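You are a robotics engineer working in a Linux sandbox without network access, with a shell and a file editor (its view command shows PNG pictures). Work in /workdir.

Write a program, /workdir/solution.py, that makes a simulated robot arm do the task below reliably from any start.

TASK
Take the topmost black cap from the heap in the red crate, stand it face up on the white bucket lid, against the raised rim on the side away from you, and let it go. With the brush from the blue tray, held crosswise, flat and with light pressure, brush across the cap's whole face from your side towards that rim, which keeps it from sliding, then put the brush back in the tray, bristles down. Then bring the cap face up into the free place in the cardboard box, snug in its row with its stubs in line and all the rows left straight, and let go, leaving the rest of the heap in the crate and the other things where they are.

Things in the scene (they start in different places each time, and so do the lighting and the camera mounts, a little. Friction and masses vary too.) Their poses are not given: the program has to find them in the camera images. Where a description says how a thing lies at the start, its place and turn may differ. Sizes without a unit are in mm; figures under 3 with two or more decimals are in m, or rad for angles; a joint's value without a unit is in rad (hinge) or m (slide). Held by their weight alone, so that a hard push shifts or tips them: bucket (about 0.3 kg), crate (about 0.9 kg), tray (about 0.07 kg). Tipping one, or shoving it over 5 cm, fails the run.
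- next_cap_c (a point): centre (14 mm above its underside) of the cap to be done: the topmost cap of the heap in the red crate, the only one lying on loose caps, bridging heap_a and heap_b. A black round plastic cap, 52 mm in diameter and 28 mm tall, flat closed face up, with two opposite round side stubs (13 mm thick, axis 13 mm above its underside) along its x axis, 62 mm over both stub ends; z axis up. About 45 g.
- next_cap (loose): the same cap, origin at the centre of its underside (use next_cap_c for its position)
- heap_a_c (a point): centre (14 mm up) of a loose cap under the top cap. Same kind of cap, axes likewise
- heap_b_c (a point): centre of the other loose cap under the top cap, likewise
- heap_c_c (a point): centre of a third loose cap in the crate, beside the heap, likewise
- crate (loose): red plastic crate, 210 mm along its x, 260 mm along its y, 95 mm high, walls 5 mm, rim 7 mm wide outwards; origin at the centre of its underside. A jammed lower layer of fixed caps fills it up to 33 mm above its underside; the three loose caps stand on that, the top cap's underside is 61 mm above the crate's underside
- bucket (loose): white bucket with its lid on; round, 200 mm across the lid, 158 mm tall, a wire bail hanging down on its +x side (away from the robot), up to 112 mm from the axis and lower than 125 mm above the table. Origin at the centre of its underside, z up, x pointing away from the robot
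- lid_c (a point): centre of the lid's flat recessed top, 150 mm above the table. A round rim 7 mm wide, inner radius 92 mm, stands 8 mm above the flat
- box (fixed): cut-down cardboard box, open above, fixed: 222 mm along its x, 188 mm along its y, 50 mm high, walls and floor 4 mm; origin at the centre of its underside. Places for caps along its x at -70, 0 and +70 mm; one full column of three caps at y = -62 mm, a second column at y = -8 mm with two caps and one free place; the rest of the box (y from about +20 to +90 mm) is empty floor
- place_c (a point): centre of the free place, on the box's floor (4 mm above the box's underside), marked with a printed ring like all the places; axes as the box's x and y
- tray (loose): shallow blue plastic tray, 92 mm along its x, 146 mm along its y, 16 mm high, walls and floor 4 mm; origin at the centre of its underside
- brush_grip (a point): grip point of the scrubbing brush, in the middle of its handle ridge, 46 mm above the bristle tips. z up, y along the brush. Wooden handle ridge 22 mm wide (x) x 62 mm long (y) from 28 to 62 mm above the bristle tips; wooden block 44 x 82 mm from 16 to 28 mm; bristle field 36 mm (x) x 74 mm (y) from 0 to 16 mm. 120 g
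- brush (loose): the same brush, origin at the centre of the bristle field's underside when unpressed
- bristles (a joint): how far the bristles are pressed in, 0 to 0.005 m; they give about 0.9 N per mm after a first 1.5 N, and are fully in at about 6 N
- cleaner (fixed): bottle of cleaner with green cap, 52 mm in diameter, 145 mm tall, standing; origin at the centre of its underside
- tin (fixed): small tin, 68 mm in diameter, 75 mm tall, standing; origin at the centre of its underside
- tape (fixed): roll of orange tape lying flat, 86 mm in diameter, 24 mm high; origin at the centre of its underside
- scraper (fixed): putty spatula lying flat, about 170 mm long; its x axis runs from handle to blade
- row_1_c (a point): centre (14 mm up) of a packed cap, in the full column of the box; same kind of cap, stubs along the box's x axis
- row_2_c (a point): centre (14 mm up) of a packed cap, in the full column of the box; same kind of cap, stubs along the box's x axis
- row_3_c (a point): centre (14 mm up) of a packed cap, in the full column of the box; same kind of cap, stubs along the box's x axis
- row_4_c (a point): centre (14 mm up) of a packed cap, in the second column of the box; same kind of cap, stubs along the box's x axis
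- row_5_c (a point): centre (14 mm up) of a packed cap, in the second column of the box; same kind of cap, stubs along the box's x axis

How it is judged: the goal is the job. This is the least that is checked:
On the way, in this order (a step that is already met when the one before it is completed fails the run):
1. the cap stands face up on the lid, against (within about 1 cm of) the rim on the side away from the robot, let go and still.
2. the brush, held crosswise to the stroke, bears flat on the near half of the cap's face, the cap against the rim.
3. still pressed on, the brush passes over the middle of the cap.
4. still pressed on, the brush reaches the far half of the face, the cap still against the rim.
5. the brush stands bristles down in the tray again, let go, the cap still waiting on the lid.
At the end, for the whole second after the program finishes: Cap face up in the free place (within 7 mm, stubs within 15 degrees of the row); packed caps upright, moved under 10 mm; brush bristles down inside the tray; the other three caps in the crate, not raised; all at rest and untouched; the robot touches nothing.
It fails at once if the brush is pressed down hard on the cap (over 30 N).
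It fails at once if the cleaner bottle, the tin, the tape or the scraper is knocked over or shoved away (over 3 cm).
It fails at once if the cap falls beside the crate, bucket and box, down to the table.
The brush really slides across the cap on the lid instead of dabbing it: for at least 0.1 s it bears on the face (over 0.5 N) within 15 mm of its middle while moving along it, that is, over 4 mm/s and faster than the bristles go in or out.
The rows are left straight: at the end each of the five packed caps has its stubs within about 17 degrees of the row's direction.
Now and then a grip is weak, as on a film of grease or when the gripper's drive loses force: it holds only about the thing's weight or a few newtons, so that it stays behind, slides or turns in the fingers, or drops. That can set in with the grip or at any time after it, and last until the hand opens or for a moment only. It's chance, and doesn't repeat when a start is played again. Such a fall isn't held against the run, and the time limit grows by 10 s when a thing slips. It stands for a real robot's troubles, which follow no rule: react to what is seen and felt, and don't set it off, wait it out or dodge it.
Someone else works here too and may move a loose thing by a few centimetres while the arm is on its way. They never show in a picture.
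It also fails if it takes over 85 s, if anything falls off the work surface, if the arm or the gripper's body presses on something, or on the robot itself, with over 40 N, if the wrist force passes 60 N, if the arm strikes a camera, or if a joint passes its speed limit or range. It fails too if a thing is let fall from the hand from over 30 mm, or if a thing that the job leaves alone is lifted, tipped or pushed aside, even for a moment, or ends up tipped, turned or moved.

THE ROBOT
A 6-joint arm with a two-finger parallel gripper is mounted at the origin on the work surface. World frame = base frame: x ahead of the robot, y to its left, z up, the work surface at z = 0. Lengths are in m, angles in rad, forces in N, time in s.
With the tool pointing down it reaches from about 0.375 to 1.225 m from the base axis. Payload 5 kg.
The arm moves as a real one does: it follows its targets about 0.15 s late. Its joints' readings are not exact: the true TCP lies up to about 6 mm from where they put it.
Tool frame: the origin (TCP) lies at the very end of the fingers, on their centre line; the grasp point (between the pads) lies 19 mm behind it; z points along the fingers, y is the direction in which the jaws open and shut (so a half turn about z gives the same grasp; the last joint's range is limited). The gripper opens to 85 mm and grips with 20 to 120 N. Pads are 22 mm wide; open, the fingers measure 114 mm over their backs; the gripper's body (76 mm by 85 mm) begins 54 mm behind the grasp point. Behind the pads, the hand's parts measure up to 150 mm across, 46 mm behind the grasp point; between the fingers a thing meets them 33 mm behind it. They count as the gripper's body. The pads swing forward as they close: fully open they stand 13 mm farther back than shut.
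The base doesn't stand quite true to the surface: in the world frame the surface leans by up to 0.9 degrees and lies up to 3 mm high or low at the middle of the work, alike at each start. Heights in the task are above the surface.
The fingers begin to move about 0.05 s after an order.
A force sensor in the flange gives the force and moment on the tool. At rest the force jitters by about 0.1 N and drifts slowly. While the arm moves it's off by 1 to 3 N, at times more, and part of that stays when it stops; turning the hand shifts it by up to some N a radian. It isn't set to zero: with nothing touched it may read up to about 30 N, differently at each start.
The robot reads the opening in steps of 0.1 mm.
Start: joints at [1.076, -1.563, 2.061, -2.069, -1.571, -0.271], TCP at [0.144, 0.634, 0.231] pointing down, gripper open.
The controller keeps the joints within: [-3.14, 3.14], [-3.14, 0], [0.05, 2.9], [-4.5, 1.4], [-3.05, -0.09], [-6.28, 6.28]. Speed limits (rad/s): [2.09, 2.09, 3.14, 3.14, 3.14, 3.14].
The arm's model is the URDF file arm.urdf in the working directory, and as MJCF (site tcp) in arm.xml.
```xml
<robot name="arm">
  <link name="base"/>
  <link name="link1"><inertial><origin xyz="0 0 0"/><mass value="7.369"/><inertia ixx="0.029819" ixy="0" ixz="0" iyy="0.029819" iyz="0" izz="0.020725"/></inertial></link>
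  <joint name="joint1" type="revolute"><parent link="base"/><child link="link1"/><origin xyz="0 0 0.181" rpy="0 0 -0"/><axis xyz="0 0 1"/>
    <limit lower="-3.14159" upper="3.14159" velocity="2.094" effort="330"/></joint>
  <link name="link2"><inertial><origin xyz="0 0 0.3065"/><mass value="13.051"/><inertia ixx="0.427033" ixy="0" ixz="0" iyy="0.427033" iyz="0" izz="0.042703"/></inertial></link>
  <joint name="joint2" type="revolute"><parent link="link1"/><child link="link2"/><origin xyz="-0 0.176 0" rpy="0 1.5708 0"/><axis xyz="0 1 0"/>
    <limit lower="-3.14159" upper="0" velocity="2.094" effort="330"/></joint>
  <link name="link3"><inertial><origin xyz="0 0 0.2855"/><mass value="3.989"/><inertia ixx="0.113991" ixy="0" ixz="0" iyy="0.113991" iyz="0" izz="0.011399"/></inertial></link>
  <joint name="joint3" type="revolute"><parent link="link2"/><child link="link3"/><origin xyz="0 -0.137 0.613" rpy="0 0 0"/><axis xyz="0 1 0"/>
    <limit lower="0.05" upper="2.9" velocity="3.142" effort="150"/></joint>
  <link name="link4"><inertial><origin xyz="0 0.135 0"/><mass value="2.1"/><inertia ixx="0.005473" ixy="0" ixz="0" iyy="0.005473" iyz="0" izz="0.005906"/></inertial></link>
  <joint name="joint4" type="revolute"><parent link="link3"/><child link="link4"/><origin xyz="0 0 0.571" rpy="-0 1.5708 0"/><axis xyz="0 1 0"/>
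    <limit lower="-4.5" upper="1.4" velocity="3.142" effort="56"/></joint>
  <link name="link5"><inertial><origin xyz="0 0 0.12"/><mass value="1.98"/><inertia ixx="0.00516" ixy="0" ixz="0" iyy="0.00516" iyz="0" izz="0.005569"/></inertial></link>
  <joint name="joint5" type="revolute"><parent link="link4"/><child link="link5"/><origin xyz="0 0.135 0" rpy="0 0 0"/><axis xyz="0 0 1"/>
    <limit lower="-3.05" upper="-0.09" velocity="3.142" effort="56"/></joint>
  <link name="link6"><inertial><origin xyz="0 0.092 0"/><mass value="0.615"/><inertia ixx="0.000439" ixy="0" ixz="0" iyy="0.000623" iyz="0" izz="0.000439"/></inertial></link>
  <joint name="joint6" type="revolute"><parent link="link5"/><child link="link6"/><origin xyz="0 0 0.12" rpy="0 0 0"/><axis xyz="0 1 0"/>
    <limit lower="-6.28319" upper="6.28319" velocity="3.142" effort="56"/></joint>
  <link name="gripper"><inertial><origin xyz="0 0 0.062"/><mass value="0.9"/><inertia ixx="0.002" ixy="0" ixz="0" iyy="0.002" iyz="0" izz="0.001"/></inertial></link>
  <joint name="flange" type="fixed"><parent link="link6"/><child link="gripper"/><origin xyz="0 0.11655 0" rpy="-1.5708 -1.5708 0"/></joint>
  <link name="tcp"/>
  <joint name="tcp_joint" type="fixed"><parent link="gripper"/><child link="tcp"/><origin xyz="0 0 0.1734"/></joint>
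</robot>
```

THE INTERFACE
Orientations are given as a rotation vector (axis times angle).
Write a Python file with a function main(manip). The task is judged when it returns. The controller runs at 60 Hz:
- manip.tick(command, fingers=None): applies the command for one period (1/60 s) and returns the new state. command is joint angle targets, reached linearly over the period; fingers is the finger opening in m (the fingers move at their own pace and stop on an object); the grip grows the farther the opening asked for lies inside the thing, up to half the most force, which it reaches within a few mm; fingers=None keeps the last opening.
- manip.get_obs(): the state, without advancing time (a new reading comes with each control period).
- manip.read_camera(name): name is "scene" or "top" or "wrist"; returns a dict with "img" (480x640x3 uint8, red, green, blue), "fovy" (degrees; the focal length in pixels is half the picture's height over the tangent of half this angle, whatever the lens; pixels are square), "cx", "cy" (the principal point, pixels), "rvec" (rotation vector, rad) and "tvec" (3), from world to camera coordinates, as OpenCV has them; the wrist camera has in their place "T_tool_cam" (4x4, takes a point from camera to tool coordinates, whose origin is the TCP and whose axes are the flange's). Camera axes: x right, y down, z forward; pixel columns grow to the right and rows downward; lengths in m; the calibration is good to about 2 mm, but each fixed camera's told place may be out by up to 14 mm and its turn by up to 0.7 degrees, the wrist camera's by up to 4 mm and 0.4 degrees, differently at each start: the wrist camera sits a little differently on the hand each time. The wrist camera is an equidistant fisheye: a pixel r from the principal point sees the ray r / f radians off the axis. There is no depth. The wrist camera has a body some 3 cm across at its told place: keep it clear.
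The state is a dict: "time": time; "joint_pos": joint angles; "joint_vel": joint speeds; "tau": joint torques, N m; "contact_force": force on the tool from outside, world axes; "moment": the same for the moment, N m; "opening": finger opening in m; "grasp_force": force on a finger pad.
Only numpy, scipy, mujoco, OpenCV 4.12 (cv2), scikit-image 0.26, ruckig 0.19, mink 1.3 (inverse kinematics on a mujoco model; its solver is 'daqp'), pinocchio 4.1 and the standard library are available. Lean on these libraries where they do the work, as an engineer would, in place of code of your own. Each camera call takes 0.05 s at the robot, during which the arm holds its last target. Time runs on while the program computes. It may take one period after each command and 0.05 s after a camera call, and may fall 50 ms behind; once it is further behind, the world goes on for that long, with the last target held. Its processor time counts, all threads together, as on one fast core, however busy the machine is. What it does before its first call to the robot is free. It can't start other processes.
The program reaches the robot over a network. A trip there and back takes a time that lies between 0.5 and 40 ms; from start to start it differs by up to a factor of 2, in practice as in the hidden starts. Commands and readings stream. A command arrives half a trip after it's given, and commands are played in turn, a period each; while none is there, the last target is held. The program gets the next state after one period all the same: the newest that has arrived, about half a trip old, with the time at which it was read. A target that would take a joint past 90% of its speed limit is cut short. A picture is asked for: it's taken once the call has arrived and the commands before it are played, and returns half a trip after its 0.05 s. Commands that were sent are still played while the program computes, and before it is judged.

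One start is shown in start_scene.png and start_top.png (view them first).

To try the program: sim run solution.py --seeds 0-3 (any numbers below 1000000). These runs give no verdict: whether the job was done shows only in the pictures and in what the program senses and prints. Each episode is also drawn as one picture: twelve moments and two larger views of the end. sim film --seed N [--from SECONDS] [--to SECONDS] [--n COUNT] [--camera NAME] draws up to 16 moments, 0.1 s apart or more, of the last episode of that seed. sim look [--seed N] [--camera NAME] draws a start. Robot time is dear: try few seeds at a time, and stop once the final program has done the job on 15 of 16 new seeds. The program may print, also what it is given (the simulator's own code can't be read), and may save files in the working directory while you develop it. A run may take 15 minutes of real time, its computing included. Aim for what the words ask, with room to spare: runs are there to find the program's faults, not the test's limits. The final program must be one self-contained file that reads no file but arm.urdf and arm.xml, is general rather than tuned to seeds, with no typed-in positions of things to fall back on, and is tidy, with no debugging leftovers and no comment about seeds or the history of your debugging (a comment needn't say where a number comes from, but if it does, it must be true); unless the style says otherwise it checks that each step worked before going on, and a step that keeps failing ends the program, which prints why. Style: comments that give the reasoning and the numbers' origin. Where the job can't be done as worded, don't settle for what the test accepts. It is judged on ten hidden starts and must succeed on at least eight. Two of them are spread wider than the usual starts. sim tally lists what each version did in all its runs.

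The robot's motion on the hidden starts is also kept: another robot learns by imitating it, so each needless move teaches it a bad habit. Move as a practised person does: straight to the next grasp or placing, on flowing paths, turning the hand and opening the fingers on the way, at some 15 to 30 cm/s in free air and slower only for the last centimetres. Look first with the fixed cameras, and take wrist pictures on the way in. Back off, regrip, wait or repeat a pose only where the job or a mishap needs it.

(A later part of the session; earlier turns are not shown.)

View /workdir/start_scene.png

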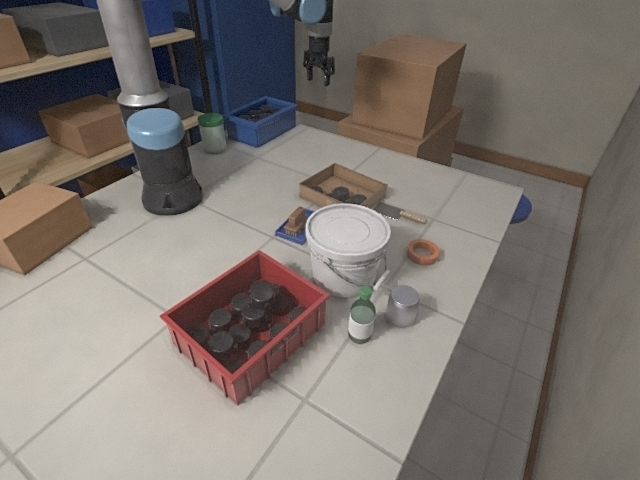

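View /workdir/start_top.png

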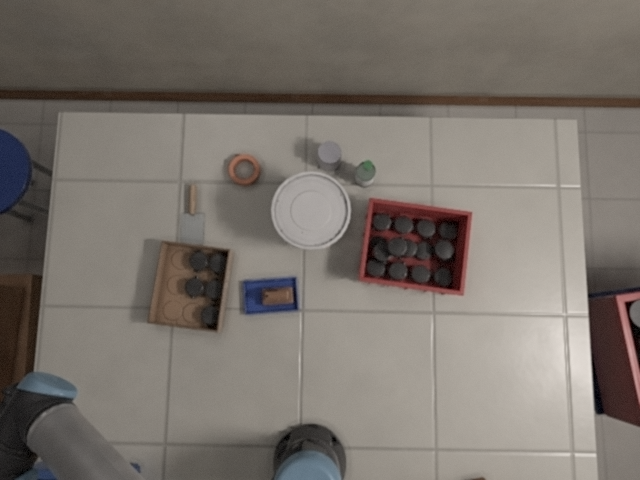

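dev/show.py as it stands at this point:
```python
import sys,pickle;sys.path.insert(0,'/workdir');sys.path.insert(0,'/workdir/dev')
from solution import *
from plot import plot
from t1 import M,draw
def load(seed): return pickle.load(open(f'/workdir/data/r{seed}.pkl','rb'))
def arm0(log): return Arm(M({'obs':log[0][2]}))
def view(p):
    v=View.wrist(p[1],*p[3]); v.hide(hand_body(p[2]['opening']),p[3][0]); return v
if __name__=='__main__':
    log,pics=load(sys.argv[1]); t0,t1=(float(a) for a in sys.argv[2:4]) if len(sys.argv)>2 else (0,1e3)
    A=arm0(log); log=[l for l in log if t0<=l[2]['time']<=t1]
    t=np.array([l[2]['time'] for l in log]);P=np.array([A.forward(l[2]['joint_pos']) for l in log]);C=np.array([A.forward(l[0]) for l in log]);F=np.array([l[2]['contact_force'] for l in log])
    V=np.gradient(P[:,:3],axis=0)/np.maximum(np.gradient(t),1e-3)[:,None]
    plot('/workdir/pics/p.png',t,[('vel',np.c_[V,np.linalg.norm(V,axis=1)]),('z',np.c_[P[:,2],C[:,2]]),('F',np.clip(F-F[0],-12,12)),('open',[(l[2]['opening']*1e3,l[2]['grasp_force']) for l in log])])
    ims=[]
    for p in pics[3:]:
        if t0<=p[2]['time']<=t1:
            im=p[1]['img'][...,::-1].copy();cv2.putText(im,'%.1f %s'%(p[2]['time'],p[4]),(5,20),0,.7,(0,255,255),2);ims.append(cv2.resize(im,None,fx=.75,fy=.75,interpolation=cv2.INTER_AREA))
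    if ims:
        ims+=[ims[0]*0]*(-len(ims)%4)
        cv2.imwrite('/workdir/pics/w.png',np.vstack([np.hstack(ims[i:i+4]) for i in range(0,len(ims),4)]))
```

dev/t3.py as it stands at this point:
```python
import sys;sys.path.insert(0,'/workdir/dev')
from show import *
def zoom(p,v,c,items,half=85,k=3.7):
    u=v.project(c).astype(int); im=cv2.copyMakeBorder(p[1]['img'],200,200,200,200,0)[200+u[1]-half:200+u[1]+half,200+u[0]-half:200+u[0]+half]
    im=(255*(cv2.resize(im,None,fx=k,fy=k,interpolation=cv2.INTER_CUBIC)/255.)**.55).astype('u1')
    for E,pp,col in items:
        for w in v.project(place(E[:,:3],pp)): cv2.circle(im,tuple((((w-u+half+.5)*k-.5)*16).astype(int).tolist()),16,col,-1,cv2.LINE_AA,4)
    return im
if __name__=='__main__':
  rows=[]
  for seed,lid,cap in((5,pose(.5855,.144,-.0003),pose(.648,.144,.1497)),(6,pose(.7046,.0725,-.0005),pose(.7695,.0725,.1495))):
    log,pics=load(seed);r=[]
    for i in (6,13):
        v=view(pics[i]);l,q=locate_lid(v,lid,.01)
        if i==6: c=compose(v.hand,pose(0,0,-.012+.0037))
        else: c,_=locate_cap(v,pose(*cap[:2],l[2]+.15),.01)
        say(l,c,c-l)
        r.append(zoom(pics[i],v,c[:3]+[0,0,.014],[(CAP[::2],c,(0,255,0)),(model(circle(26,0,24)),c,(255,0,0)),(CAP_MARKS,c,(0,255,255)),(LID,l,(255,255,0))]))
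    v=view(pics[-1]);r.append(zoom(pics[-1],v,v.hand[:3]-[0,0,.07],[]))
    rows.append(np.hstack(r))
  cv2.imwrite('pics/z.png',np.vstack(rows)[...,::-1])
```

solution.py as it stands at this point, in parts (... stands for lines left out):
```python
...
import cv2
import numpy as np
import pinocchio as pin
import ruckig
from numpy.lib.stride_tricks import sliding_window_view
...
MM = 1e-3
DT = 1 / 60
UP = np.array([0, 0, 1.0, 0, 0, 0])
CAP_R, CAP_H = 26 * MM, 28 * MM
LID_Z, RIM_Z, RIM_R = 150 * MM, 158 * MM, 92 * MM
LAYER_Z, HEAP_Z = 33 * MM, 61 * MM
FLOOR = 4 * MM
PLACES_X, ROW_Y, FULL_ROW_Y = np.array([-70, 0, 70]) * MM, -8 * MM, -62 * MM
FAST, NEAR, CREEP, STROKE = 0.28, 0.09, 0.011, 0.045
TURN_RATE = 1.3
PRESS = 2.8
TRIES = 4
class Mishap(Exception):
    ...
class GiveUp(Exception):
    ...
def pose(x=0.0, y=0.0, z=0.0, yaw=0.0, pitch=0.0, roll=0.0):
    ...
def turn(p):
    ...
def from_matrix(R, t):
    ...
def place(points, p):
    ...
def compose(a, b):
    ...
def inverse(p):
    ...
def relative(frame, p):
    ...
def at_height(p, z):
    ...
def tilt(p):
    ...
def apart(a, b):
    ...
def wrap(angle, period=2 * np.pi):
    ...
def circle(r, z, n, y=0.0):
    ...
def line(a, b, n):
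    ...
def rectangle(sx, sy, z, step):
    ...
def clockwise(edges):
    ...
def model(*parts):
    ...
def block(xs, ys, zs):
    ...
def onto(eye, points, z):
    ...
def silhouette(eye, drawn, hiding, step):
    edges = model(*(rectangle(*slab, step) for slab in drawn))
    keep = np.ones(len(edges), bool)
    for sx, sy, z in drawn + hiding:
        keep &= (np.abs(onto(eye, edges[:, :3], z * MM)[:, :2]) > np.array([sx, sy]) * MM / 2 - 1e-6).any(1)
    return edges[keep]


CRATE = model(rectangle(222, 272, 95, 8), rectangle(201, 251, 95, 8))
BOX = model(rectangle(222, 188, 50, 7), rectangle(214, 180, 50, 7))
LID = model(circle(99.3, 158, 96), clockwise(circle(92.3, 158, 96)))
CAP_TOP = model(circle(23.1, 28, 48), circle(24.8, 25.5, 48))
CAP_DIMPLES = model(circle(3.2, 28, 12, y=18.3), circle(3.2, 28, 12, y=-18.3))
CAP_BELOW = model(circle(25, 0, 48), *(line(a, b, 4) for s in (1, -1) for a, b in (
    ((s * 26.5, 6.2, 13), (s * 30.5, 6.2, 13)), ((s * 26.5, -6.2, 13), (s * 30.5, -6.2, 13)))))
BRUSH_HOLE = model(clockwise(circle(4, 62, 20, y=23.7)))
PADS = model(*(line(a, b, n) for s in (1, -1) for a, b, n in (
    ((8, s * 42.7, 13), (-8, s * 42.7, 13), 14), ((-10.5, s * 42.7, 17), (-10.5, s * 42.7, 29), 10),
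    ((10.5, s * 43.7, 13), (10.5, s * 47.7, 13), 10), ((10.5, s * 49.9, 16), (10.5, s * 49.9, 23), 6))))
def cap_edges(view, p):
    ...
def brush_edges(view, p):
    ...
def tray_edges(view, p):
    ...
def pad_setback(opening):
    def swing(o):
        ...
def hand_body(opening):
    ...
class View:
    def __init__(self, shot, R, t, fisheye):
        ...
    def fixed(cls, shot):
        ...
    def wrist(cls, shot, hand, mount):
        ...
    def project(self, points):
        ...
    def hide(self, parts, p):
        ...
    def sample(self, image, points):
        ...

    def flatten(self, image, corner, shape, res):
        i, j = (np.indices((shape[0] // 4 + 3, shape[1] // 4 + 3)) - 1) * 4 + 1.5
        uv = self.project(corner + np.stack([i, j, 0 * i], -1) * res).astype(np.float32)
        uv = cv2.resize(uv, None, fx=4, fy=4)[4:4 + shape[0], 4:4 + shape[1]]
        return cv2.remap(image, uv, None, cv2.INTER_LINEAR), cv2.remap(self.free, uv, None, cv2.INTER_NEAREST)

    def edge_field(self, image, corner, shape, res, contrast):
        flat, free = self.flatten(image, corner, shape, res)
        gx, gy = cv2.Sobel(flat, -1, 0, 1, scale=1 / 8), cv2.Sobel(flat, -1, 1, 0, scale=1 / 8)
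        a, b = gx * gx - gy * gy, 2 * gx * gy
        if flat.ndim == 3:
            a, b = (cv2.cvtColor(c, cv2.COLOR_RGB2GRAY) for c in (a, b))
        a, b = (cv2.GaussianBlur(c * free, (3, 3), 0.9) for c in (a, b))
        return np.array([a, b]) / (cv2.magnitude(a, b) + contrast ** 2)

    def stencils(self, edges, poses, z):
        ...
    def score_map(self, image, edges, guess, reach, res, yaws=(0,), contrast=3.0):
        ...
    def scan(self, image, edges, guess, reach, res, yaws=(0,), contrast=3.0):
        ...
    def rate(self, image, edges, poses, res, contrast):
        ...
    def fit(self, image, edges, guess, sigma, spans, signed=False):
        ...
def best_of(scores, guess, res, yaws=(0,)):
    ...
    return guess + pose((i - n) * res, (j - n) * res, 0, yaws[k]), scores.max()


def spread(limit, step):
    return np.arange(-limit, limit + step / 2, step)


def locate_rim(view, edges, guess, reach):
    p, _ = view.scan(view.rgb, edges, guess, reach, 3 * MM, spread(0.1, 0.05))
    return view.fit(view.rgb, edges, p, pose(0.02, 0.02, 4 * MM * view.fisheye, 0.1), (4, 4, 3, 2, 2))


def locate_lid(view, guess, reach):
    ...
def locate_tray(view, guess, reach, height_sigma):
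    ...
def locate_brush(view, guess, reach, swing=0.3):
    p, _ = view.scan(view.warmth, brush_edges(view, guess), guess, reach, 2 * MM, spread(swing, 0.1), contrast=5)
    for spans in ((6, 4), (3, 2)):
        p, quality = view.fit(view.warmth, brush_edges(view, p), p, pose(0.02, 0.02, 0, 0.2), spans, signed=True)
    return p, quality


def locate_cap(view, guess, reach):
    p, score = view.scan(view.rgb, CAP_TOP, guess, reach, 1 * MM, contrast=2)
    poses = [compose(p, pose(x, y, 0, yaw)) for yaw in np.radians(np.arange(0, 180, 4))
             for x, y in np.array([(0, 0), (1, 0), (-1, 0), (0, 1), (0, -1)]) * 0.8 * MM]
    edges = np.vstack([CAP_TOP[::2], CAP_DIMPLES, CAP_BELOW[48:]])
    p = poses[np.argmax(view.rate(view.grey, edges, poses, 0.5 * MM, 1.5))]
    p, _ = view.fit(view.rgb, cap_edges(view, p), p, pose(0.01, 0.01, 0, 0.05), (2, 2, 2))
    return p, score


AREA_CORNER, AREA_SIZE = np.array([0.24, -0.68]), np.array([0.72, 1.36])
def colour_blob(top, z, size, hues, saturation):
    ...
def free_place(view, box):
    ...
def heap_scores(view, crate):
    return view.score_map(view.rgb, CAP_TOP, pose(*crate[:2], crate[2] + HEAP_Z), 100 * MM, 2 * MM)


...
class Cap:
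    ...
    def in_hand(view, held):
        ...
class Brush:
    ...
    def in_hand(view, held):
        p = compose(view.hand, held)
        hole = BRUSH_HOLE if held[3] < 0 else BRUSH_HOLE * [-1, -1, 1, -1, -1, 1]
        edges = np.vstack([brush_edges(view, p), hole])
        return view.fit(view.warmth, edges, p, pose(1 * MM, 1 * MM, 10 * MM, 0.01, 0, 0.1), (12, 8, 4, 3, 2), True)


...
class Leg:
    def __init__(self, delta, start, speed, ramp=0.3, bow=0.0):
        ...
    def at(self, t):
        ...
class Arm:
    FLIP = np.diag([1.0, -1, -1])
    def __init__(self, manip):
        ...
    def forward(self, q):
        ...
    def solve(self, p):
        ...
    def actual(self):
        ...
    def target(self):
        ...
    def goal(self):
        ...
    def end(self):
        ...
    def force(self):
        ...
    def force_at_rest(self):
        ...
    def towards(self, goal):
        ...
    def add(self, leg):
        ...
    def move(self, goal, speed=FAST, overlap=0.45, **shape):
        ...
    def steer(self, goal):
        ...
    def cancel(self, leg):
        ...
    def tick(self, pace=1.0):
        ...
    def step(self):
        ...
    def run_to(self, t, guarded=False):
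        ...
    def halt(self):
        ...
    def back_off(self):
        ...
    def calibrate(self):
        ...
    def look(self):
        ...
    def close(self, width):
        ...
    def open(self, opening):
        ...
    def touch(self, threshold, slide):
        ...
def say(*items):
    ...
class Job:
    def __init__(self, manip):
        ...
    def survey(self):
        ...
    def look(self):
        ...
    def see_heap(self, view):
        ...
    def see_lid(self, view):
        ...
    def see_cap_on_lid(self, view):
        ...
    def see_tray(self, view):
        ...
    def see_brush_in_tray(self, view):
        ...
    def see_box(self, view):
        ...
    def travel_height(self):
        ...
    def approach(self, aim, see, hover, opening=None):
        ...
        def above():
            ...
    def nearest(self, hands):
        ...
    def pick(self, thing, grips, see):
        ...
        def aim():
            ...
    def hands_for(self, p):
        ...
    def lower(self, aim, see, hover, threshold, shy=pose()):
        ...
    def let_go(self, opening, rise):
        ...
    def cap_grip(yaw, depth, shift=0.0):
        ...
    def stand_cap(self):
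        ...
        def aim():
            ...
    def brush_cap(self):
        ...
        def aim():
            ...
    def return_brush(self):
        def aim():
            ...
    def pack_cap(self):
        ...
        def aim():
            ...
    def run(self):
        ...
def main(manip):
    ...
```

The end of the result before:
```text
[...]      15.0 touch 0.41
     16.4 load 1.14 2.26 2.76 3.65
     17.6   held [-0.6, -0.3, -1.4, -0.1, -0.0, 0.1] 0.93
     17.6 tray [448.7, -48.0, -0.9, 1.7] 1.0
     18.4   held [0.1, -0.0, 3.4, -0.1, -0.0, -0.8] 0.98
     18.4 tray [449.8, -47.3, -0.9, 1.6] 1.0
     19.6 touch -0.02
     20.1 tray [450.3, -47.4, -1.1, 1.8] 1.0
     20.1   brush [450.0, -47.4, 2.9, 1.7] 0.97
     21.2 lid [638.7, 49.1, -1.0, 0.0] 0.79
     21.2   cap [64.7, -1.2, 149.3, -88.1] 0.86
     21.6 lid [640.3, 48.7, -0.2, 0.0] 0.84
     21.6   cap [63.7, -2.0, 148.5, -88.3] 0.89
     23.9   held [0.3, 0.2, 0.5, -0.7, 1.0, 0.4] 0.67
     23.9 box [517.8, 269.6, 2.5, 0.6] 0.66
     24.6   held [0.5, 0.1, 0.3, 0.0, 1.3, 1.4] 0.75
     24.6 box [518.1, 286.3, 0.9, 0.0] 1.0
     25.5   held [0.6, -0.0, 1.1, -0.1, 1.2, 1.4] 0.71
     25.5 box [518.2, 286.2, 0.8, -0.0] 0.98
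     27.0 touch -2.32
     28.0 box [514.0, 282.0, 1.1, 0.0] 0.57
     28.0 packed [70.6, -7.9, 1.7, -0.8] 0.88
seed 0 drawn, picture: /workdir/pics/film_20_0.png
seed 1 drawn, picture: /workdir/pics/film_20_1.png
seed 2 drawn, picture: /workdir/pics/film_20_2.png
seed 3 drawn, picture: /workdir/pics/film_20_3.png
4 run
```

```bash
cd /workdir; cat > dev/t6.py <<'E'
import sys;sys.path.insert(0,'/workdir/dev')
from show import *
ims=[]
for seed,t,E,p in ((0,22.7,LID,pose(.7283,.07,-.0142)),(0,23.0,LID,pose(.7294,.0593,-.0109)),(1,26.7,BOX,pose(.4751,.3662,-.0053,.028)),(1,27.4,BOX,pose(.4714,.3599,-.0032,.021)),(3,23.9,BOX,pose(.5178,.2696,.0025,.01)),(1,29.4,BOX,pose(.4755,.3692,-.0028,.023))):
    log,pics=load(seed);pc=min(pics,key=lambda p:abs(p[2]['time']-.07-t));v=view(pc);im=pc[1]['img'].copy();draw(im,v,E,p);ims.append(im)
cv2.imwrite('pics/z.png',np.vstack([np.hstack(ims[:3]),np.hstack(ims[3:])])[...,::-1])
E
python3 dev/t6.py; python3 dev/show.py 2
```

View /workdir/pics/z.png

View /workdir/pics/p.png

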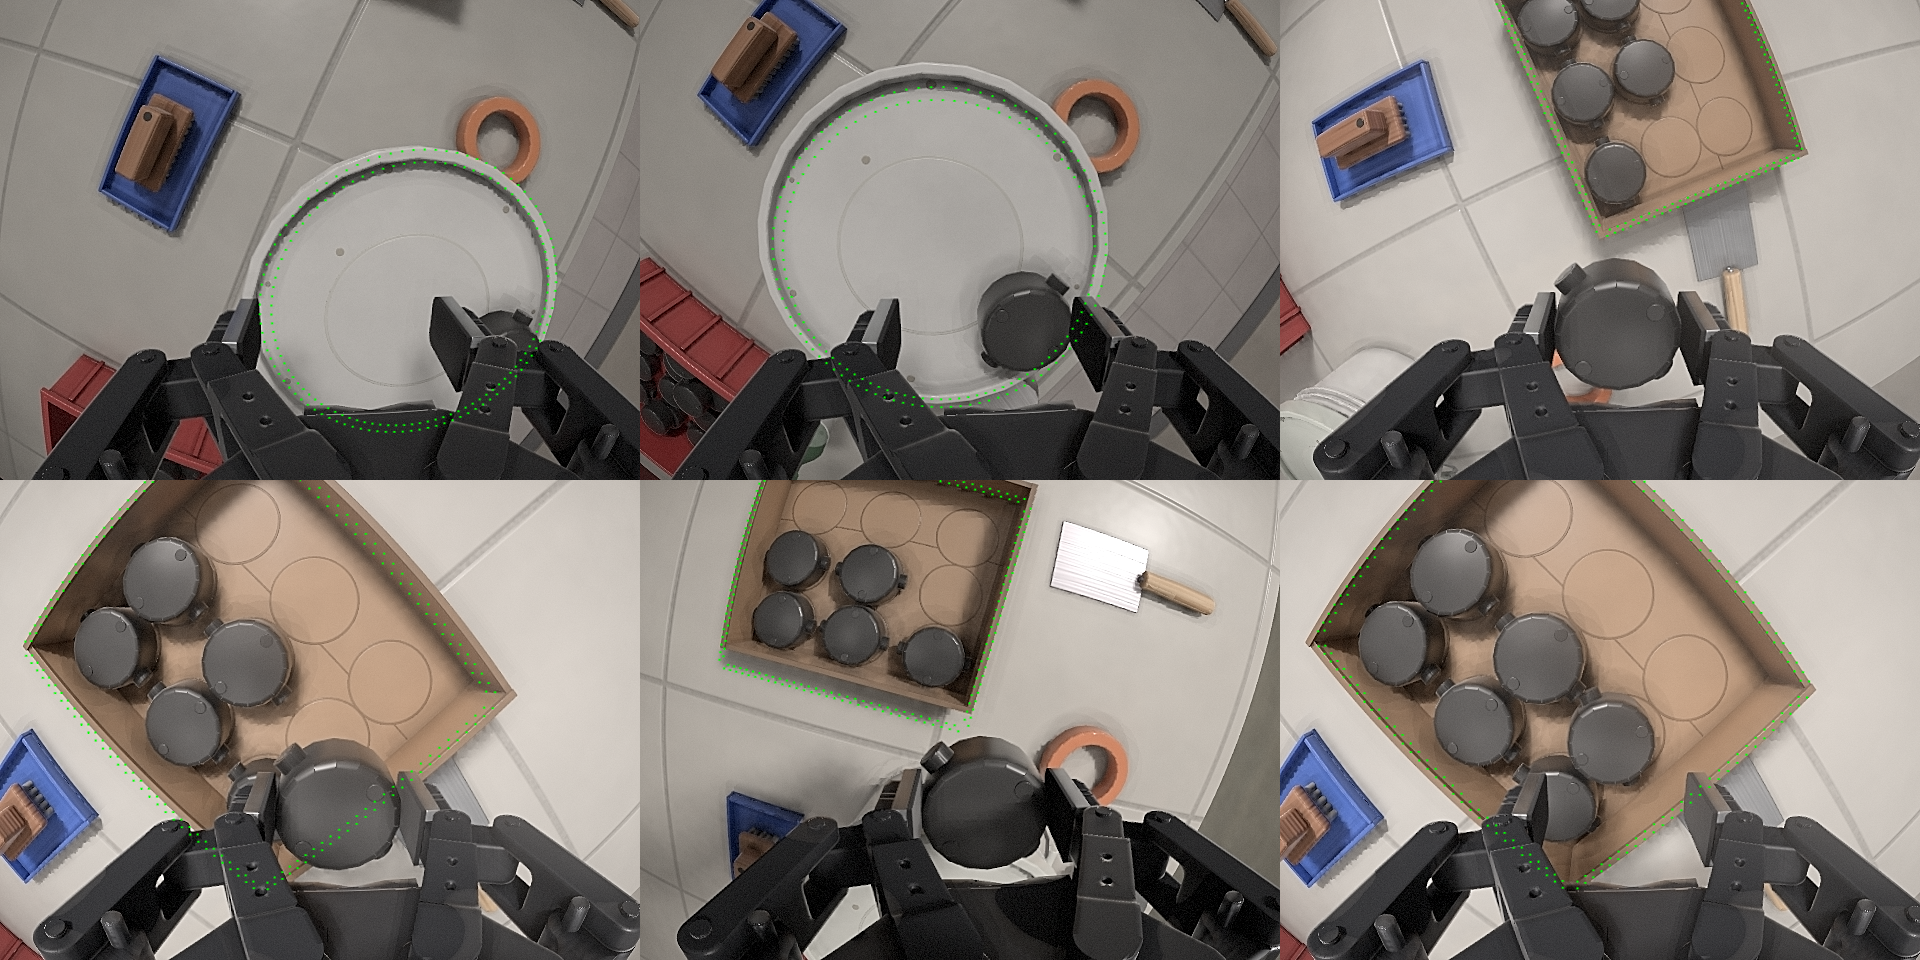

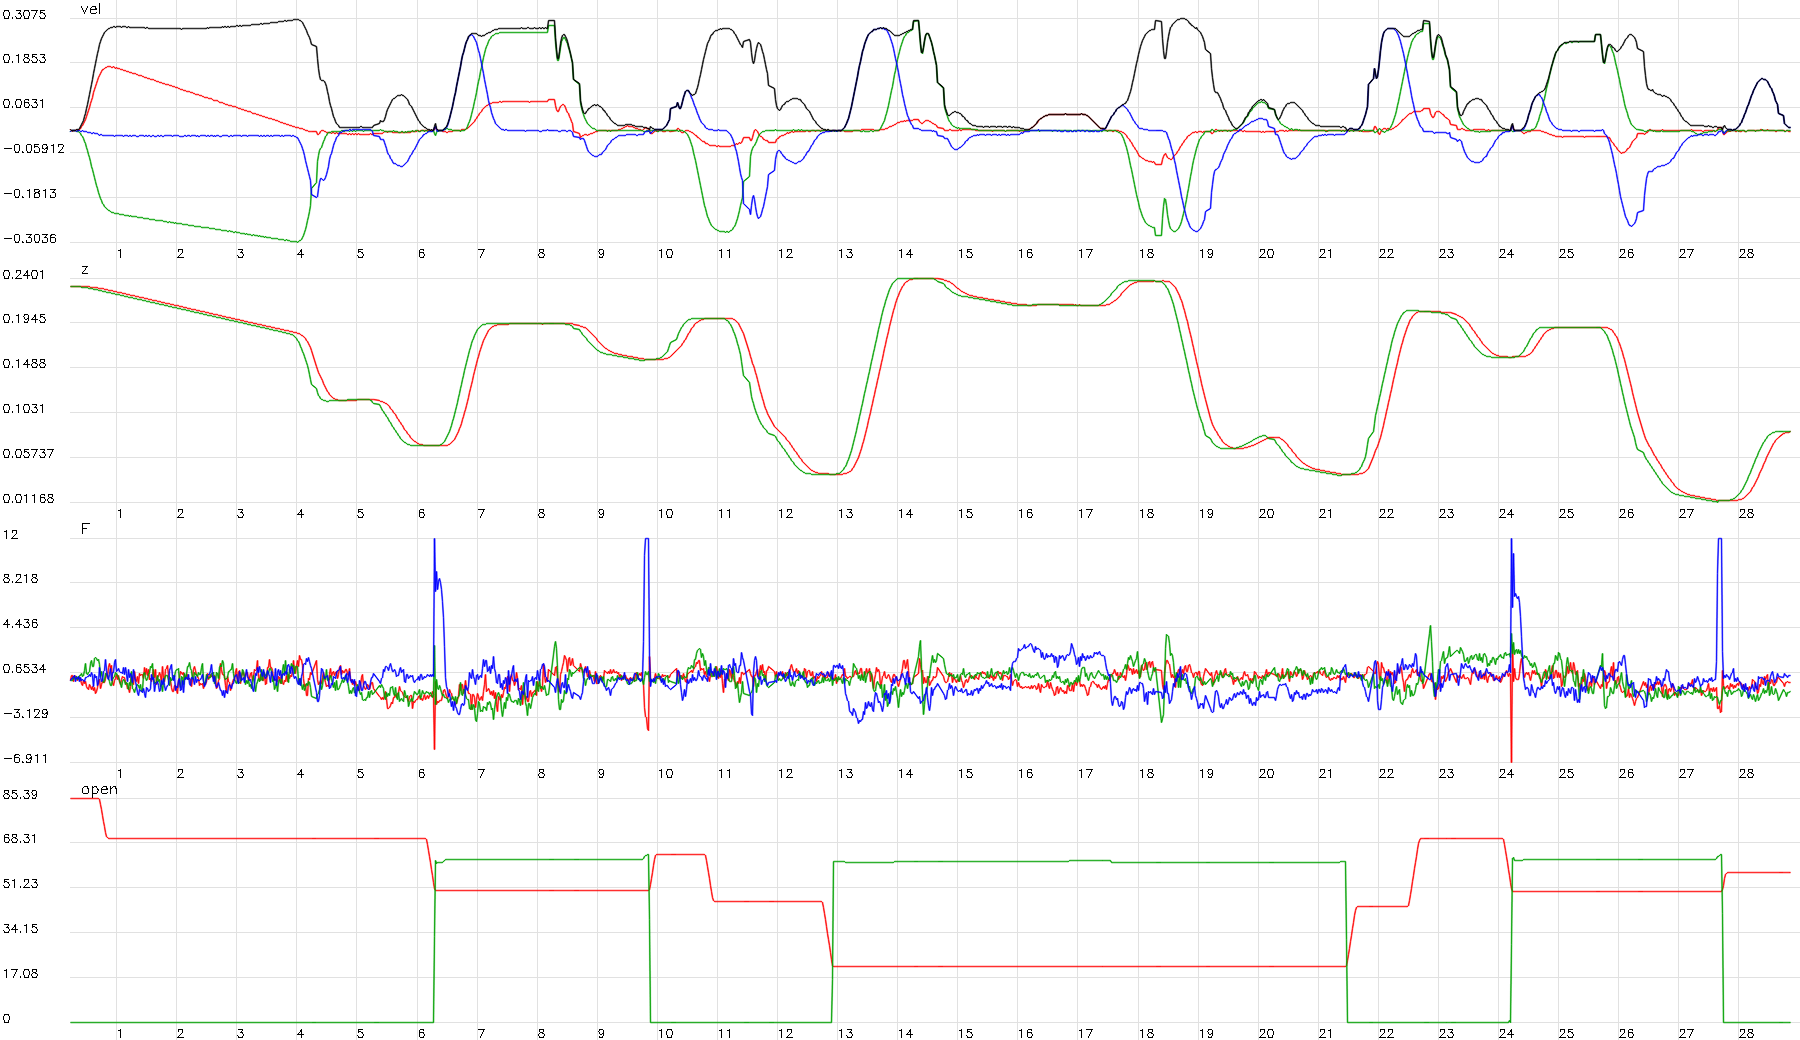

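```bash
cd /workdir; python3 - <<'E'
import re
s=open('solution.py').read()
a=s.index("    def edge_field(");b=s.index("    def fit(")
s=s[:a]+'''    def edge_field(self, image, corner, shape, res, contrast, signed):
        flat, free = self.flatten(image, corner, shape, res)
        a, b = cv2.Sobel(flat, -1, 0, 1, scale=1 / 8), cv2.Sobel(flat, -1, 1, 0, scale=1 / 8)
        if not signed:
            a, b, contrast = a * a - b * b, 2 * a * b, contrast ** 2
        if flat.ndim == 3:
            a, b = (cv2.cvtColor(c, cv2.COLOR_RGB2GRAY) for c in (a, b))
        a, b = (cv2.GaussianBlur(c * free, (3, 3), 0.5 if signed else 0.9) for c in (a, b))
        return np.array([a, b]) / (cv2.magnitude(a, b) + contrast)

    def stencils(self, edges, poses, z, signed):
        R, t = np.array([turn(p).T for p in poses]), np.array(poses)[:, None, :3]
        a = onto(self.eye, edges[:, :3] @ R + t, z)
        along = onto(self.eye, (edges[:, :3] + 1e-4 * edges[:, 3:]) @ R + t, z) - a
        angle = np.arctan2(along[..., 0], -along[..., 1]) * (1 if signed else 2)
        return a[..., :2], np.stack([np.cos(angle), np.sin(angle)], -1).astype(np.float32)

    def score_map(self, image, edges, guess, reach, res, contrast, yaws=(0,), signed=False):
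        z, n = guess[2] + edges[:, 2].max(), round(reach / res)
        xy, direction = self.stencils(edges, [guess + pose(yaw=a) for a in yaws], z, signed)
        low = xy.min((0, 1))
        cells = np.round((xy - low) / res).astype(int)
        shape = tuple(cells.max((0, 1)) + 2 * n + 1)
        field = self.edge_field(image, np.r_[low - n * res, z], shape, res, contrast, signed)
        windows = sliding_window_view(field, (2 * n + 1, 2 * n + 1), (1, 2))
        return np.array([np.einsum("cnij,nc->ij", windows[:, c[:, 0], c[:, 1]], d)
                         for c, d in zip(cells, direction)]) / len(edges)

    def scan(self, image, edges, guess, reach, res, contrast, yaws=(0,), signed=False):
        return best_of(self.score_map(image, edges, guess, reach, res, contrast, yaws, signed), guess, res, yaws)

    def rate(self, image, edges, poses, res, contrast, signed=False):
        z = poses[0][2] + edges[:, 2].max()
        xy, direction = self.stencils(edges, poses, z, signed)
        low = xy.min((0, 1)) - 3 * res
        uv = ((xy - low) / res).astype(np.float32)
        field = self.edge_field(image, np.r_[low, z], tuple(uv.max((0, 1)).astype(int) + 4), res, contrast, signed)
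        found = cv2.remap(cv2.merge(field), uv[..., ::-1].copy(), None, cv2.INTER_LINEAR)
        return (found * direction).sum(2).mean(1)

'''+s[b:]
a=s.index("def locate_rim(");b=s.index("def locate_cap(")
s=s[:a]+'''def locate_rim(view, walls, guess, reach):
    for res, yaws in ((4 * MM, spread(0.15, 0.05)), (2 * MM, spread(0.03, 0.015))):
        guess, _ = view.scan(view.warmth, walls.outline(view, guess), guess, reach, res, 4, yaws, signed=True)
        reach = 10 * MM
    return view.fit(view.rgb, walls.rim, guess, pose(0.02, 0.02, 2 * MM * view.fisheye, 0.1), (4, 3, 2, 2))


def locate_lid(view, guess, reach):
    p, _ = view.scan(view.grey, LID, guess, reach, max(2 * MM, reach / 90), 4, signed=True)
    return view.fit(view.grey, LID, p, pose(0.02, 0.02, 2 * MM * view.fisheye), (5, 4, 3, 2), signed=True)


def locate_tray(view, guess, reach, height_sigma):
    blue = -view.warmth
    p, _ = view.scan(blue, tray_edges(view, guess), guess, reach, 2.5 * MM, 5, spread(0.24, 0.08), signed=True)
    for spans in ((6, 4), (3, 2)):
        p, quality = view.fit(blue, tray_edges(view, p), p, pose(0.02, 0.02, height_sigma, 0.1), spans, signed=True)
    return p, quality


def locate_brush(view, guess, reach, swing=0.3):
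    p, _ = view.scan(view.warmth, brush_edges(view, guess), guess, reach, 2 * MM, 5, spread(swing, 0.1), signed=True)
    for spans in ((6, 4), (3, 2)):
        p, quality = view.fit(view.warmth, brush_edges(view, p), p, pose(0.02, 0.02, 0, 0.2), spans, signed=True)
    return p, quality


'''+s[b:]
s=s.replace("guess, reach, 1 * MM, contrast=2)","guess, reach, 1 * MM, 2)").replace("100 * MM, 2 * MM)\n","100 * MM, 2 * MM, 3)\n")
s=s.replace('''CRATE = model(rectangle(222, 272, 95, 8), rectangle(201, 251, 95, 8))
BOX = model(rectangle(222, 188, 50, 7), rectangle(214, 180, 50, 7))
''','''class Walls:
    def __init__(self, outer, inner, foot, height):
        self.rim = model(rectangle(*outer, height, 8), rectangle(*inner, height, 8))
        self.slabs = [(*outer, height), (*foot, 0)]
        self.outer, self.inner, self.height = np.array(outer) * MM, np.array(inner) * MM, height * MM

    def outline(self, view, p):
        return silhouette(place(view.eye, inverse(p)), self.slabs, [], 8)


CRATE = Walls((222, 272), (201, 251), (210, 260), 95)
BOX = Walls((222, 188), (214, 180), (222, 188), 50)
''')
s=s.replace('''        hole = BRUSH_HOLE if held[3] < 0 else BRUSH_HOLE * [-1, -1, 1, -1, -1, 1]
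''','').replace("brush_edges(view, p), hole]","brush_edges(view, p), BRUSH_HOLE]")
open('solution.py','w').write(s)
E
cat > dev/ev.py <<'E'
# offline: each locator on every recorded picture in which the thing is near, from displaced guesses
import sys;sys.path.insert(0,'/workdir/dev')
from show import *
import solution as S
S.print=lambda *a:None
rng=np.random.default_rng(0)
for seed in sys.argv[1:]:
    log,pics=load(seed);d={p[0]:p[1] for p in pics[:3]};d['obs']=log[0][2];j=Job(M(d));j.survey()
    for name,g,f,near in(('crate',j.crate,lambda v,g:locate_rim(v,CRATE,g,.06),.16),('box',j.box,lambda v,g:locate_rim(v,BOX,g,.06),.22),('lid',j.lid,lambda v,g:locate_lid(v,g,.06),.14),('tray',j.tray,lambda v,g:locate_tray(v,g,.06,0),.12)):
        for p in pics[3:]:
            if p[0]!='wrist':continue
            v=view(p);o=p[2]['opening']
            if apart(v.hand,g)>near: continue
            if p[2]['grasp_force']>5:
                if o<.03: v.hide(Brush.body,compose(v.hand,pose(0,0,-.038,np.pi/2)))
                else: v.hide(Cap.body,compose(v.hand,pose(0,0,-.009)))
            R=[f(v,g+pose(*rng.uniform(-.02,.02,2),rng.uniform(-.003,.003),rng.uniform(-.04,.04)*(name!='lid'))) for _ in range(6)]
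            P=np.array([r[0][:4] for r in R])*[1e3,1e3,1e3,57.3]
            print(seed,name,'%.1f'%p[2]['time'],np.median(P,0).round(1).tolist(),'range',np.ptp(P,axis=0).round(1).tolist(),'q %.2f-%.2f'%(min(r[1] for r in R),max(r[1] for r in R)),'<<<' if np.ptp(P,axis=0)[:2].max()>2.5 else '')
E
python3 dev/ev.py 0 1 2 3 5 6
```

```bash
cd /workdir; cat > dev/t7.py <<'E'
import sys;sys.path.insert(0,'/workdir/dev')
from t3 import *
import solution as S
S.print=lambda *a:None
ims=[]
for seed,truth in((0,19),(1,4),(2,17),(3,70),(5,76),(6,90)):
    d=pickle.load(open(f'data/s{seed}.pkl','rb'));j=Job(M(d));j.survey()
    v=View.fixed(d['scene']);c,_=locate_rim(v,CRATE,j.crate,.05);g=compose(c,relative(j.crate,j.cap.pose))
    p,s=locate_cap(v,g,.006);print(truth,round(np.degrees(p[3])%180),s)
    ims.append(zoom([0,d['scene']],v,p[:3]+[0,0,.02],[],25,6))
cv2.imwrite('pics/z.png',np.hstack(ims)[...,::-1])
E
python3 dev/t7.py
```

```text
0 crate 4.3 [564.0, -333.1, -0.9, 2.9] range [0.0, 0.0, 0.1, 0.0] q 1.00-1.00 
0 crate 5.4 [564.4, -332.7, -1.9, 2.2] range [0.1, 0.1, 0.5, 0.0] q 1.00-1.00 
0 lid 8.1 [716.3, 68.7, -0.2, 0.0] range [0.1, 0.1, 0.2, 0.0] q 0.71-0.74 
0 lid 8.6 [716.7, 68.2, -0.1, 0.0] range [0.0, 0.0, 0.1, 0.0] q 0.68-0.71 
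0 lid 10.4 [718.3, 66.8, 0.6, 0.0] range [0.0, 0.0, 0.1, 0.0] q 0.60-0.63 
0 lid 14.9 [717.1, 68.0, -1.1, 0.0] range [0.5, 0.1, 0.8, 0.0] q 0.80-0.84 
0 lid 15.3 [717.6, 67.3, -0.4, 0.0] range [0.1, 0.0, 0.4, 0.0] q 0.80-0.83 
0 lid 19.1 [717.7, 68.5, -2.3, 0.0] range [0.5, 0.0, 0.6, 0.0] q 0.77-0.80 
0 lid 22.8 [719.4, 67.9, -1.7, 0.0] range [0.2, 0.2, 0.7, 0.0] q 0.87-0.93 
0 lid 23.1 [719.2, 66.4, -1.1, 0.0] range [0.1, 0.1, 0.1, 0.0] q 0.78-0.82 
0 lid 23.9 [717.3, 66.2, -0.1, 0.0] range [0.1, 0.2, 0.2, 0.0] q 0.77-0.79 
0 lid 24.7 [717.1, 66.4, 0.1, 0.0] range [0.1, 0.4, 0.4, 0.0] q 0.73-0.78 
0 tray 11.9 [488.9, 81.8, -0.6, -4.0] range [0.2, 0.4, 3.9, 0.1] q 1.00-1.00 
0 tray 12.3 [490.8, 81.3, -0.7, -3.9] range [0.9, 0.2, 4.7, 0.1] q 0.63-1.00 
0 tray 19.1 [488.3, 80.7, -1.2, -3.8] range [0.9, 0.7, 4.7, 0.1] q 0.76-1.00 
0 tray 20.0 [490.9, 81.4, 0.3, -3.9] range [0.4, 0.1, 3.0, 0.1] q 0.69-1.00 
0 tray 21.6 [491.5, 81.2, -0.5, -4.0] range [0.7, 0.1, 4.5, 0.0] q 0.69-1.00 
1 crate 3.8 [482.6, -260.9, -1.2, 7.3] range [0.0, 0.0, 0.1, 0.0] q 0.99-0.99 
1 crate 5.1 [482.3, -261.9, -0.6, 7.3] range [0.0, 0.0, 0.1, 0.0] q 1.00-1.00 
1 box 26.8 [473.7, 366.7, 0.7, 1.6] range [0.0, 0.0, 0.0, 0.0] q 0.98-0.98 
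1 box 27.5 [473.7, 367.6, 0.7, 1.5] range [0.0, 0.0, 0.1, 0.0] q 0.99-1.00 
1 box 29.5 [473.6, 367.7, 0.9, 1.5] range [0.5, 0.1, 0.4, 0.2] q 0.89-0.96 
1 lid 7.6 [698.2, -45.4, -2.2, 0.0] range [0.1, 0.0, 1.7, 0.0] q 0.74-0.81 
1 lid 8.0 [699.6, -44.8, 0.9, 0.0] range [0.1, 0.0, 0.2, 0.0] q 0.61-0.62 
1 lid 9.8 [702.0, -46.0, -0.9, 0.0] range [1.2, 0.2, 1.1, 0.0] q 0.59-0.69 
1 lid 14.9 [703.9, -45.1, -0.7, 0.0] range [0.0, 0.0, 0.1, 0.0] q 0.88-0.88 
1 lid 15.3 [701.3, -45.2, -0.4, 0.0] range [0.1, 0.1, 0.3, 0.0] q 0.70-0.75 
1 lid 23.4 [700.9, -44.4, -0.5, 0.0] range [0.1, 0.1, 0.2, 0.0] q 0.67-0.72 
1 lid 23.9 [700.5, -45.7, -0.7, 0.0] range [0.0, 0.0, 0.2, 0.0] q 0.72-0.75 
1 tray 11.6 [419.3, 109.5, 2.4, -4.8] range [0.0, 0.2, 1.6, 0.0] q 1.00-1.00 
1 tray 12.0 [419.3, 109.4, 1.3, -4.6] range [0.8, 0.5, 4.8, 0.5] q 0.53-1.00 
1 tray 20.3 [418.9, 109.3, -0.1, -4.8] range [0.5, 0.1, 5.4, 0.1] q 0.66-1.00 
1 tray 22.0 [418.6, 109.0, 1.6, -4.8] range [1.0, 0.2, 5.2, 0.1] q 0.68-1.00 
2 crate 4.3 [495.5, -393.1, -1.5, -5.1] range [0.0, 0.0, 0.1, 0.0] q 0.97-0.97 
2 crate 5.4 [495.0, -392.7, -0.6, -5.4] range [0.1, 0.0, 0.2, 0.0] q 1.00-1.00 
2 box 25.7 [551.3, 401.9, 0.9, -0.0] range [0.0, 0.0, 0.2, 0.0] q 0.93-0.93 
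2 box 26.4 [551.8, 401.0, -0.6, 0.2] range [1.4, 0.9, 4.4, 0.0] q 0.90-1.00 
2 box 28.7 [552.0, 400.9, 0.7, 0.2] range [0.1, 0.0, 0.2, 0.0] q 1.00-1.00 
2 lid 8.3 [529.2, 94.3, -0.0, 0.0] range [0.0, 0.0, 0.1, 0.0] q 0.81-0.84 
2 lid 8.7 [530.1, 93.9, -0.6, 0.0] range [0.3, 0.1, 0.4, 0.0] q 0.78-0.80 
2 lid 10.3 [546.9, 83.5, -0.4, 0.0] range [0.1, 0.0, 0.1, 0.0] q 0.63-0.66 
2 lid 14.3 [545.7, 84.3, 0.5, 0.0] range [0.0, 0.1, 0.2, 0.0] q 0.73-0.76 
2 lid 14.8 [546.8, 86.1, -0.5, 0.0] range [0.1, 0.0, 0.5, 0.0] q 0.87-0.92 
2 lid 18.4 [544.8, 79.9, 0.1, 0.0] range [0.1, 0.1, 0.1, 0.0] q 0.80-0.82 
2 lid 22.8 [544.8, 85.9, 0.1, 0.0] range [0.0, 0.1, 0.2, 0.0] q 0.71-0.73 
2 lid 23.3 [546.5, 85.2, -0.4, 0.0] range [0.0, 0.0, 0.0, 0.0] q 0.78-0.81 
2 tray 8.3 [567.3, -113.8, -0.8, 15.8] range [3.4, 4.0, 4.6, 3.5] q 0.00-0.69 <<<
2 tray 11.5 [548.8, -113.4, 1.3, 2.0] range [0.1, 0.1, 3.4, 0.3] q 0.83-1.00 
2 tray 11.9 [548.3, -112.9, 0.2, 2.1] range [0.6, 0.1, 3.6, 0.1] q 0.57-1.00 
2 tray 14.3 [551.3, -133.0, -0.8, 2.5] range [0.6, 1.5, 5.0, 0.2] q 1.00-1.00 
2 tray 18.4 [550.5, -150.2, 1.0, 1.8] range [1.1, 2.1, 5.6, 0.1] q 0.96-0.96 
2 tray 19.2 [548.3, -113.2, -0.1, 2.1] range [0.9, 0.9, 5.6, 0.4] q 0.60-1.00 
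2 tray 20.2 [548.7, -112.6, 0.1, 2.2] range [0.5, 0.2, 3.8, 0.1] q 0.67-1.00 
2 tray 21.9 [548.7, -113.0, -0.7, 2.2] range [1.0, 0.1, 4.1, 0.0] q 0.67-1.00 
2 tray 22.8 [552.8, -139.5, 0.1, 2.8] range [0.5, 1.3, 3.7, 0.3] q 0.88-0.90 
3 crate 4.2 [540.3, -302.6, -1.6, 0.5] range [0.0, 0.0, 0.1, 0.0] q 0.98-0.98 
3 crate 4.6 [540.4, -302.5, -1.3, 0.5] range [0.0, 0.0, 0.1, 0.0] q 0.95-0.97 
3 box 24.0 [517.8, 286.2, 2.2, 0.2] range [0.0, 0.1, 0.3, 0.0] q 0.96-0.97 
3 box 24.7 [518.1, 286.2, 0.8, -0.0] range [0.1, 0.0, 0.2, 0.0] q 0.98-0.99 
3 box 25.6 [518.2, 286.4, 1.0, -0.0] range [0.2, 3.7, 1.7, 1.1] q 0.64-0.99 <<<
3 box 28.1 [518.3, 286.3, 1.0, -0.0] range [2.0, 1.4, 3.8, 0.4] q 0.73-1.00 
3 lid 7.1 [636.5, 47.9, -0.9, 0.0] range [0.0, 0.0, 0.1, 0.0] q 0.85-0.89 
3 lid 7.5 [637.7, 48.0, -0.4, 0.0] range [0.2, 0.0, 0.2, 0.0] q 0.80-0.82 
3 lid 9.2 [639.8, 48.2, -0.6, 0.0] range [0.2, 0.3, 0.2, 0.0] q 0.71-0.77 
3 lid 13.5 [638.3, 49.6, -0.9, 0.0] range [0.0, 0.1, 0.2, 0.0] q 0.77-0.78 
3 lid 13.9 [638.9, 48.7, -0.5, 0.0] range [0.1, 0.0, 0.2, 0.0] q 0.85-0.88 
3 lid 17.7 [638.0, 49.7, -0.7, 0.0] range [0.1, 0.1, 0.1, 0.0] q 0.73-0.75 
3 lid 21.2 [638.7, 49.2, -1.0, 0.0] range [0.0, 0.0, 0.0, 0.0] q 0.80-0.82 
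3 lid 21.7 [640.3, 48.7, -0.3, 0.0] range [0.1, 0.1, 0.3, 0.0] q 0.82-0.84 
3 tray 10.6 [449.5, -46.9, 1.0, 1.6] range [0.1, 0.2, 5.3, 0.2] q 1.00-1.00 
3 tray 11.0 [450.0, -47.3, -0.1, 1.7] range [0.6, 0.2, 5.0, 0.1] q 0.51-1.00 
3 tray 18.5 [449.9, -47.3, 0.2, 1.7] range [0.5, 0.1, 5.1, 0.2] q 0.77-1.00 
3 tray 20.1 [450.3, -47.4, -0.8, 1.8] range [0.5, 0.2, 2.9, 0.1] q 0.69-1.00 
5 crate 3.9 [507.0, -243.9, -1.3, -1.0] range [0.0, 0.0, 0.1, 0.0] q 0.99-0.99 
5 crate 4.3 [506.8, -244.0, -1.4, -1.0] range [0.0, 0.0, 0.1, 0.0] q 1.00-1.00 
5 box 27.3 [489.9, 412.5, 1.8, -4.7] range [0.0, 0.0, 0.2, 0.0] q 1.00-1.00 
5 box 27.9 [490.1, 412.9, -1.1, -4.9] range [0.0, 0.0, 0.0, 0.0] q 0.99-1.00 
5 box 30.4 [490.5, 412.6, 0.6, -4.8] range [0.0, 0.0, 0.1, 0.0] q 1.00-1.00 
5 lid 7.3 [584.7, 143.5, -0.4, 0.0] range [0.0, 0.0, 0.1, 0.0] q 0.91-0.93 
5 lid 7.7 [585.8, 145.1, -0.8, 0.0] range [0.2, 0.1, 0.3, 0.0] q 0.76-0.78 
5 lid 14.4 [585.3, 144.8, -0.1, 0.0] range [0.1, 0.1, 0.2, 0.0] q 0.86-0.90 
5 lid 23.5 [585.0, 144.4, -0.4, 0.0] range [0.0, 0.0, 0.1, 0.0] q 0.83-0.84 
5 lid 23.9 [585.7, 144.0, -0.5, 0.0] range [0.0, 0.1, 0.1, 0.0] q 0.84-0.88 
5 tray 10.9 [439.9, 10.4, -1.1, 1.7] range [0.3, 0.5, 5.0, 0.2] q 1.00-1.00 
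5 tray 11.2 [440.1, 10.2, -0.5, 1.6] range [0.4, 0.2, 4.6, 0.1] q 0.98-1.00 
5 tray 19.6 [439.7, 10.4, -1.9, 1.7] range [0.7, 0.3, 3.5, 0.0] q 1.00-1.00 
5 tray 20.2 [439.9, 10.2, -1.1, 1.6] range [0.7, 0.1, 5.1, 0.1] q 1.00-1.00 
6 crate 4.2 [617.9, -251.7, -1.8, 4.3] range [0.0, 0.0, 0.1, 0.0] q 1.00-1.00 
6 crate 4.6 [617.7, -251.4, -1.0, 4.4] range [0.0, 0.0, 0.1, 0.0] q 1.00-1.00 
6 box 27.9 [394.5, 276.9, 2.5, -6.9] range [1.6, 1.0, 4.6, 0.1] q 0.73-0.93 
6 box 28.5 [395.0, 278.0, 0.6, -7.0] range [0.0, 0.0, 0.0, 0.0] q 1.00-1.00 
6 box 31.5 [395.3, 277.9, 0.8, -7.0] range [0.2, 0.0, 0.2, 0.1] q 0.86-1.00 
6 lid 7.4 [703.8, 71.9, -1.2, 0.0] range [0.1, 0.1, 0.3, 0.0] q 0.73-0.79 
6 lid 7.8 [705.0, 72.5, 0.3, 0.0] range [0.3, 0.2, 0.8, 0.0] q 0.55-0.61 
6 lid 15.1 [704.7, 73.1, -0.6, 0.0] range [0.1, 0.1, 0.2, 0.0] q 0.66-0.69 
6 lid 19.9 [706.3, 74.2, -1.0, 0.0] range [0.1, 0.0, 0.1, 0.0] q 0.76-0.77 
6 lid 23.7 [704.6, 72.9, -0.7, 0.0] range [0.1, 0.1, 0.2, 0.0] q 0.57-0.57 
6 lid 24.1 [704.3, 71.9, -0.4, 0.0] range [0.1, 0.0, 0.2, 0.0] q 0.57-0.61 
6 tray 11.6 [531.0, 10.1, -1.0, -2.5] range [0.1, 0.4, 4.5, 0.1] q 1.00-1.00 
6 tray 12.0 [530.2, 9.7, 0.1, -2.7] range [0.2, 0.4, 3.3, 0.5] q 0.67-1.00 
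6 tray 15.1 [529.1, 8.8, -0.4, -2.6] range [0.7, 0.7, 3.6, 0.3] q 0.76-1.00 
6 tray 19.9 [532.3, 10.2, 0.4, -2.6] range [0.7, 0.3, 3.6, 0.0] q 1.00-1.00 
6 tray 20.5 [531.0, 9.8, 1.8, -2.6] range [0.7, 0.2, 5.5, 0.1] q 0.85-1.00
```

```text
19 23 0.80539274
4 164 0.7809224
17 176 0.68605083
70 53 0.7096894
76 54 0.83757377
90 80 0.67820543
```

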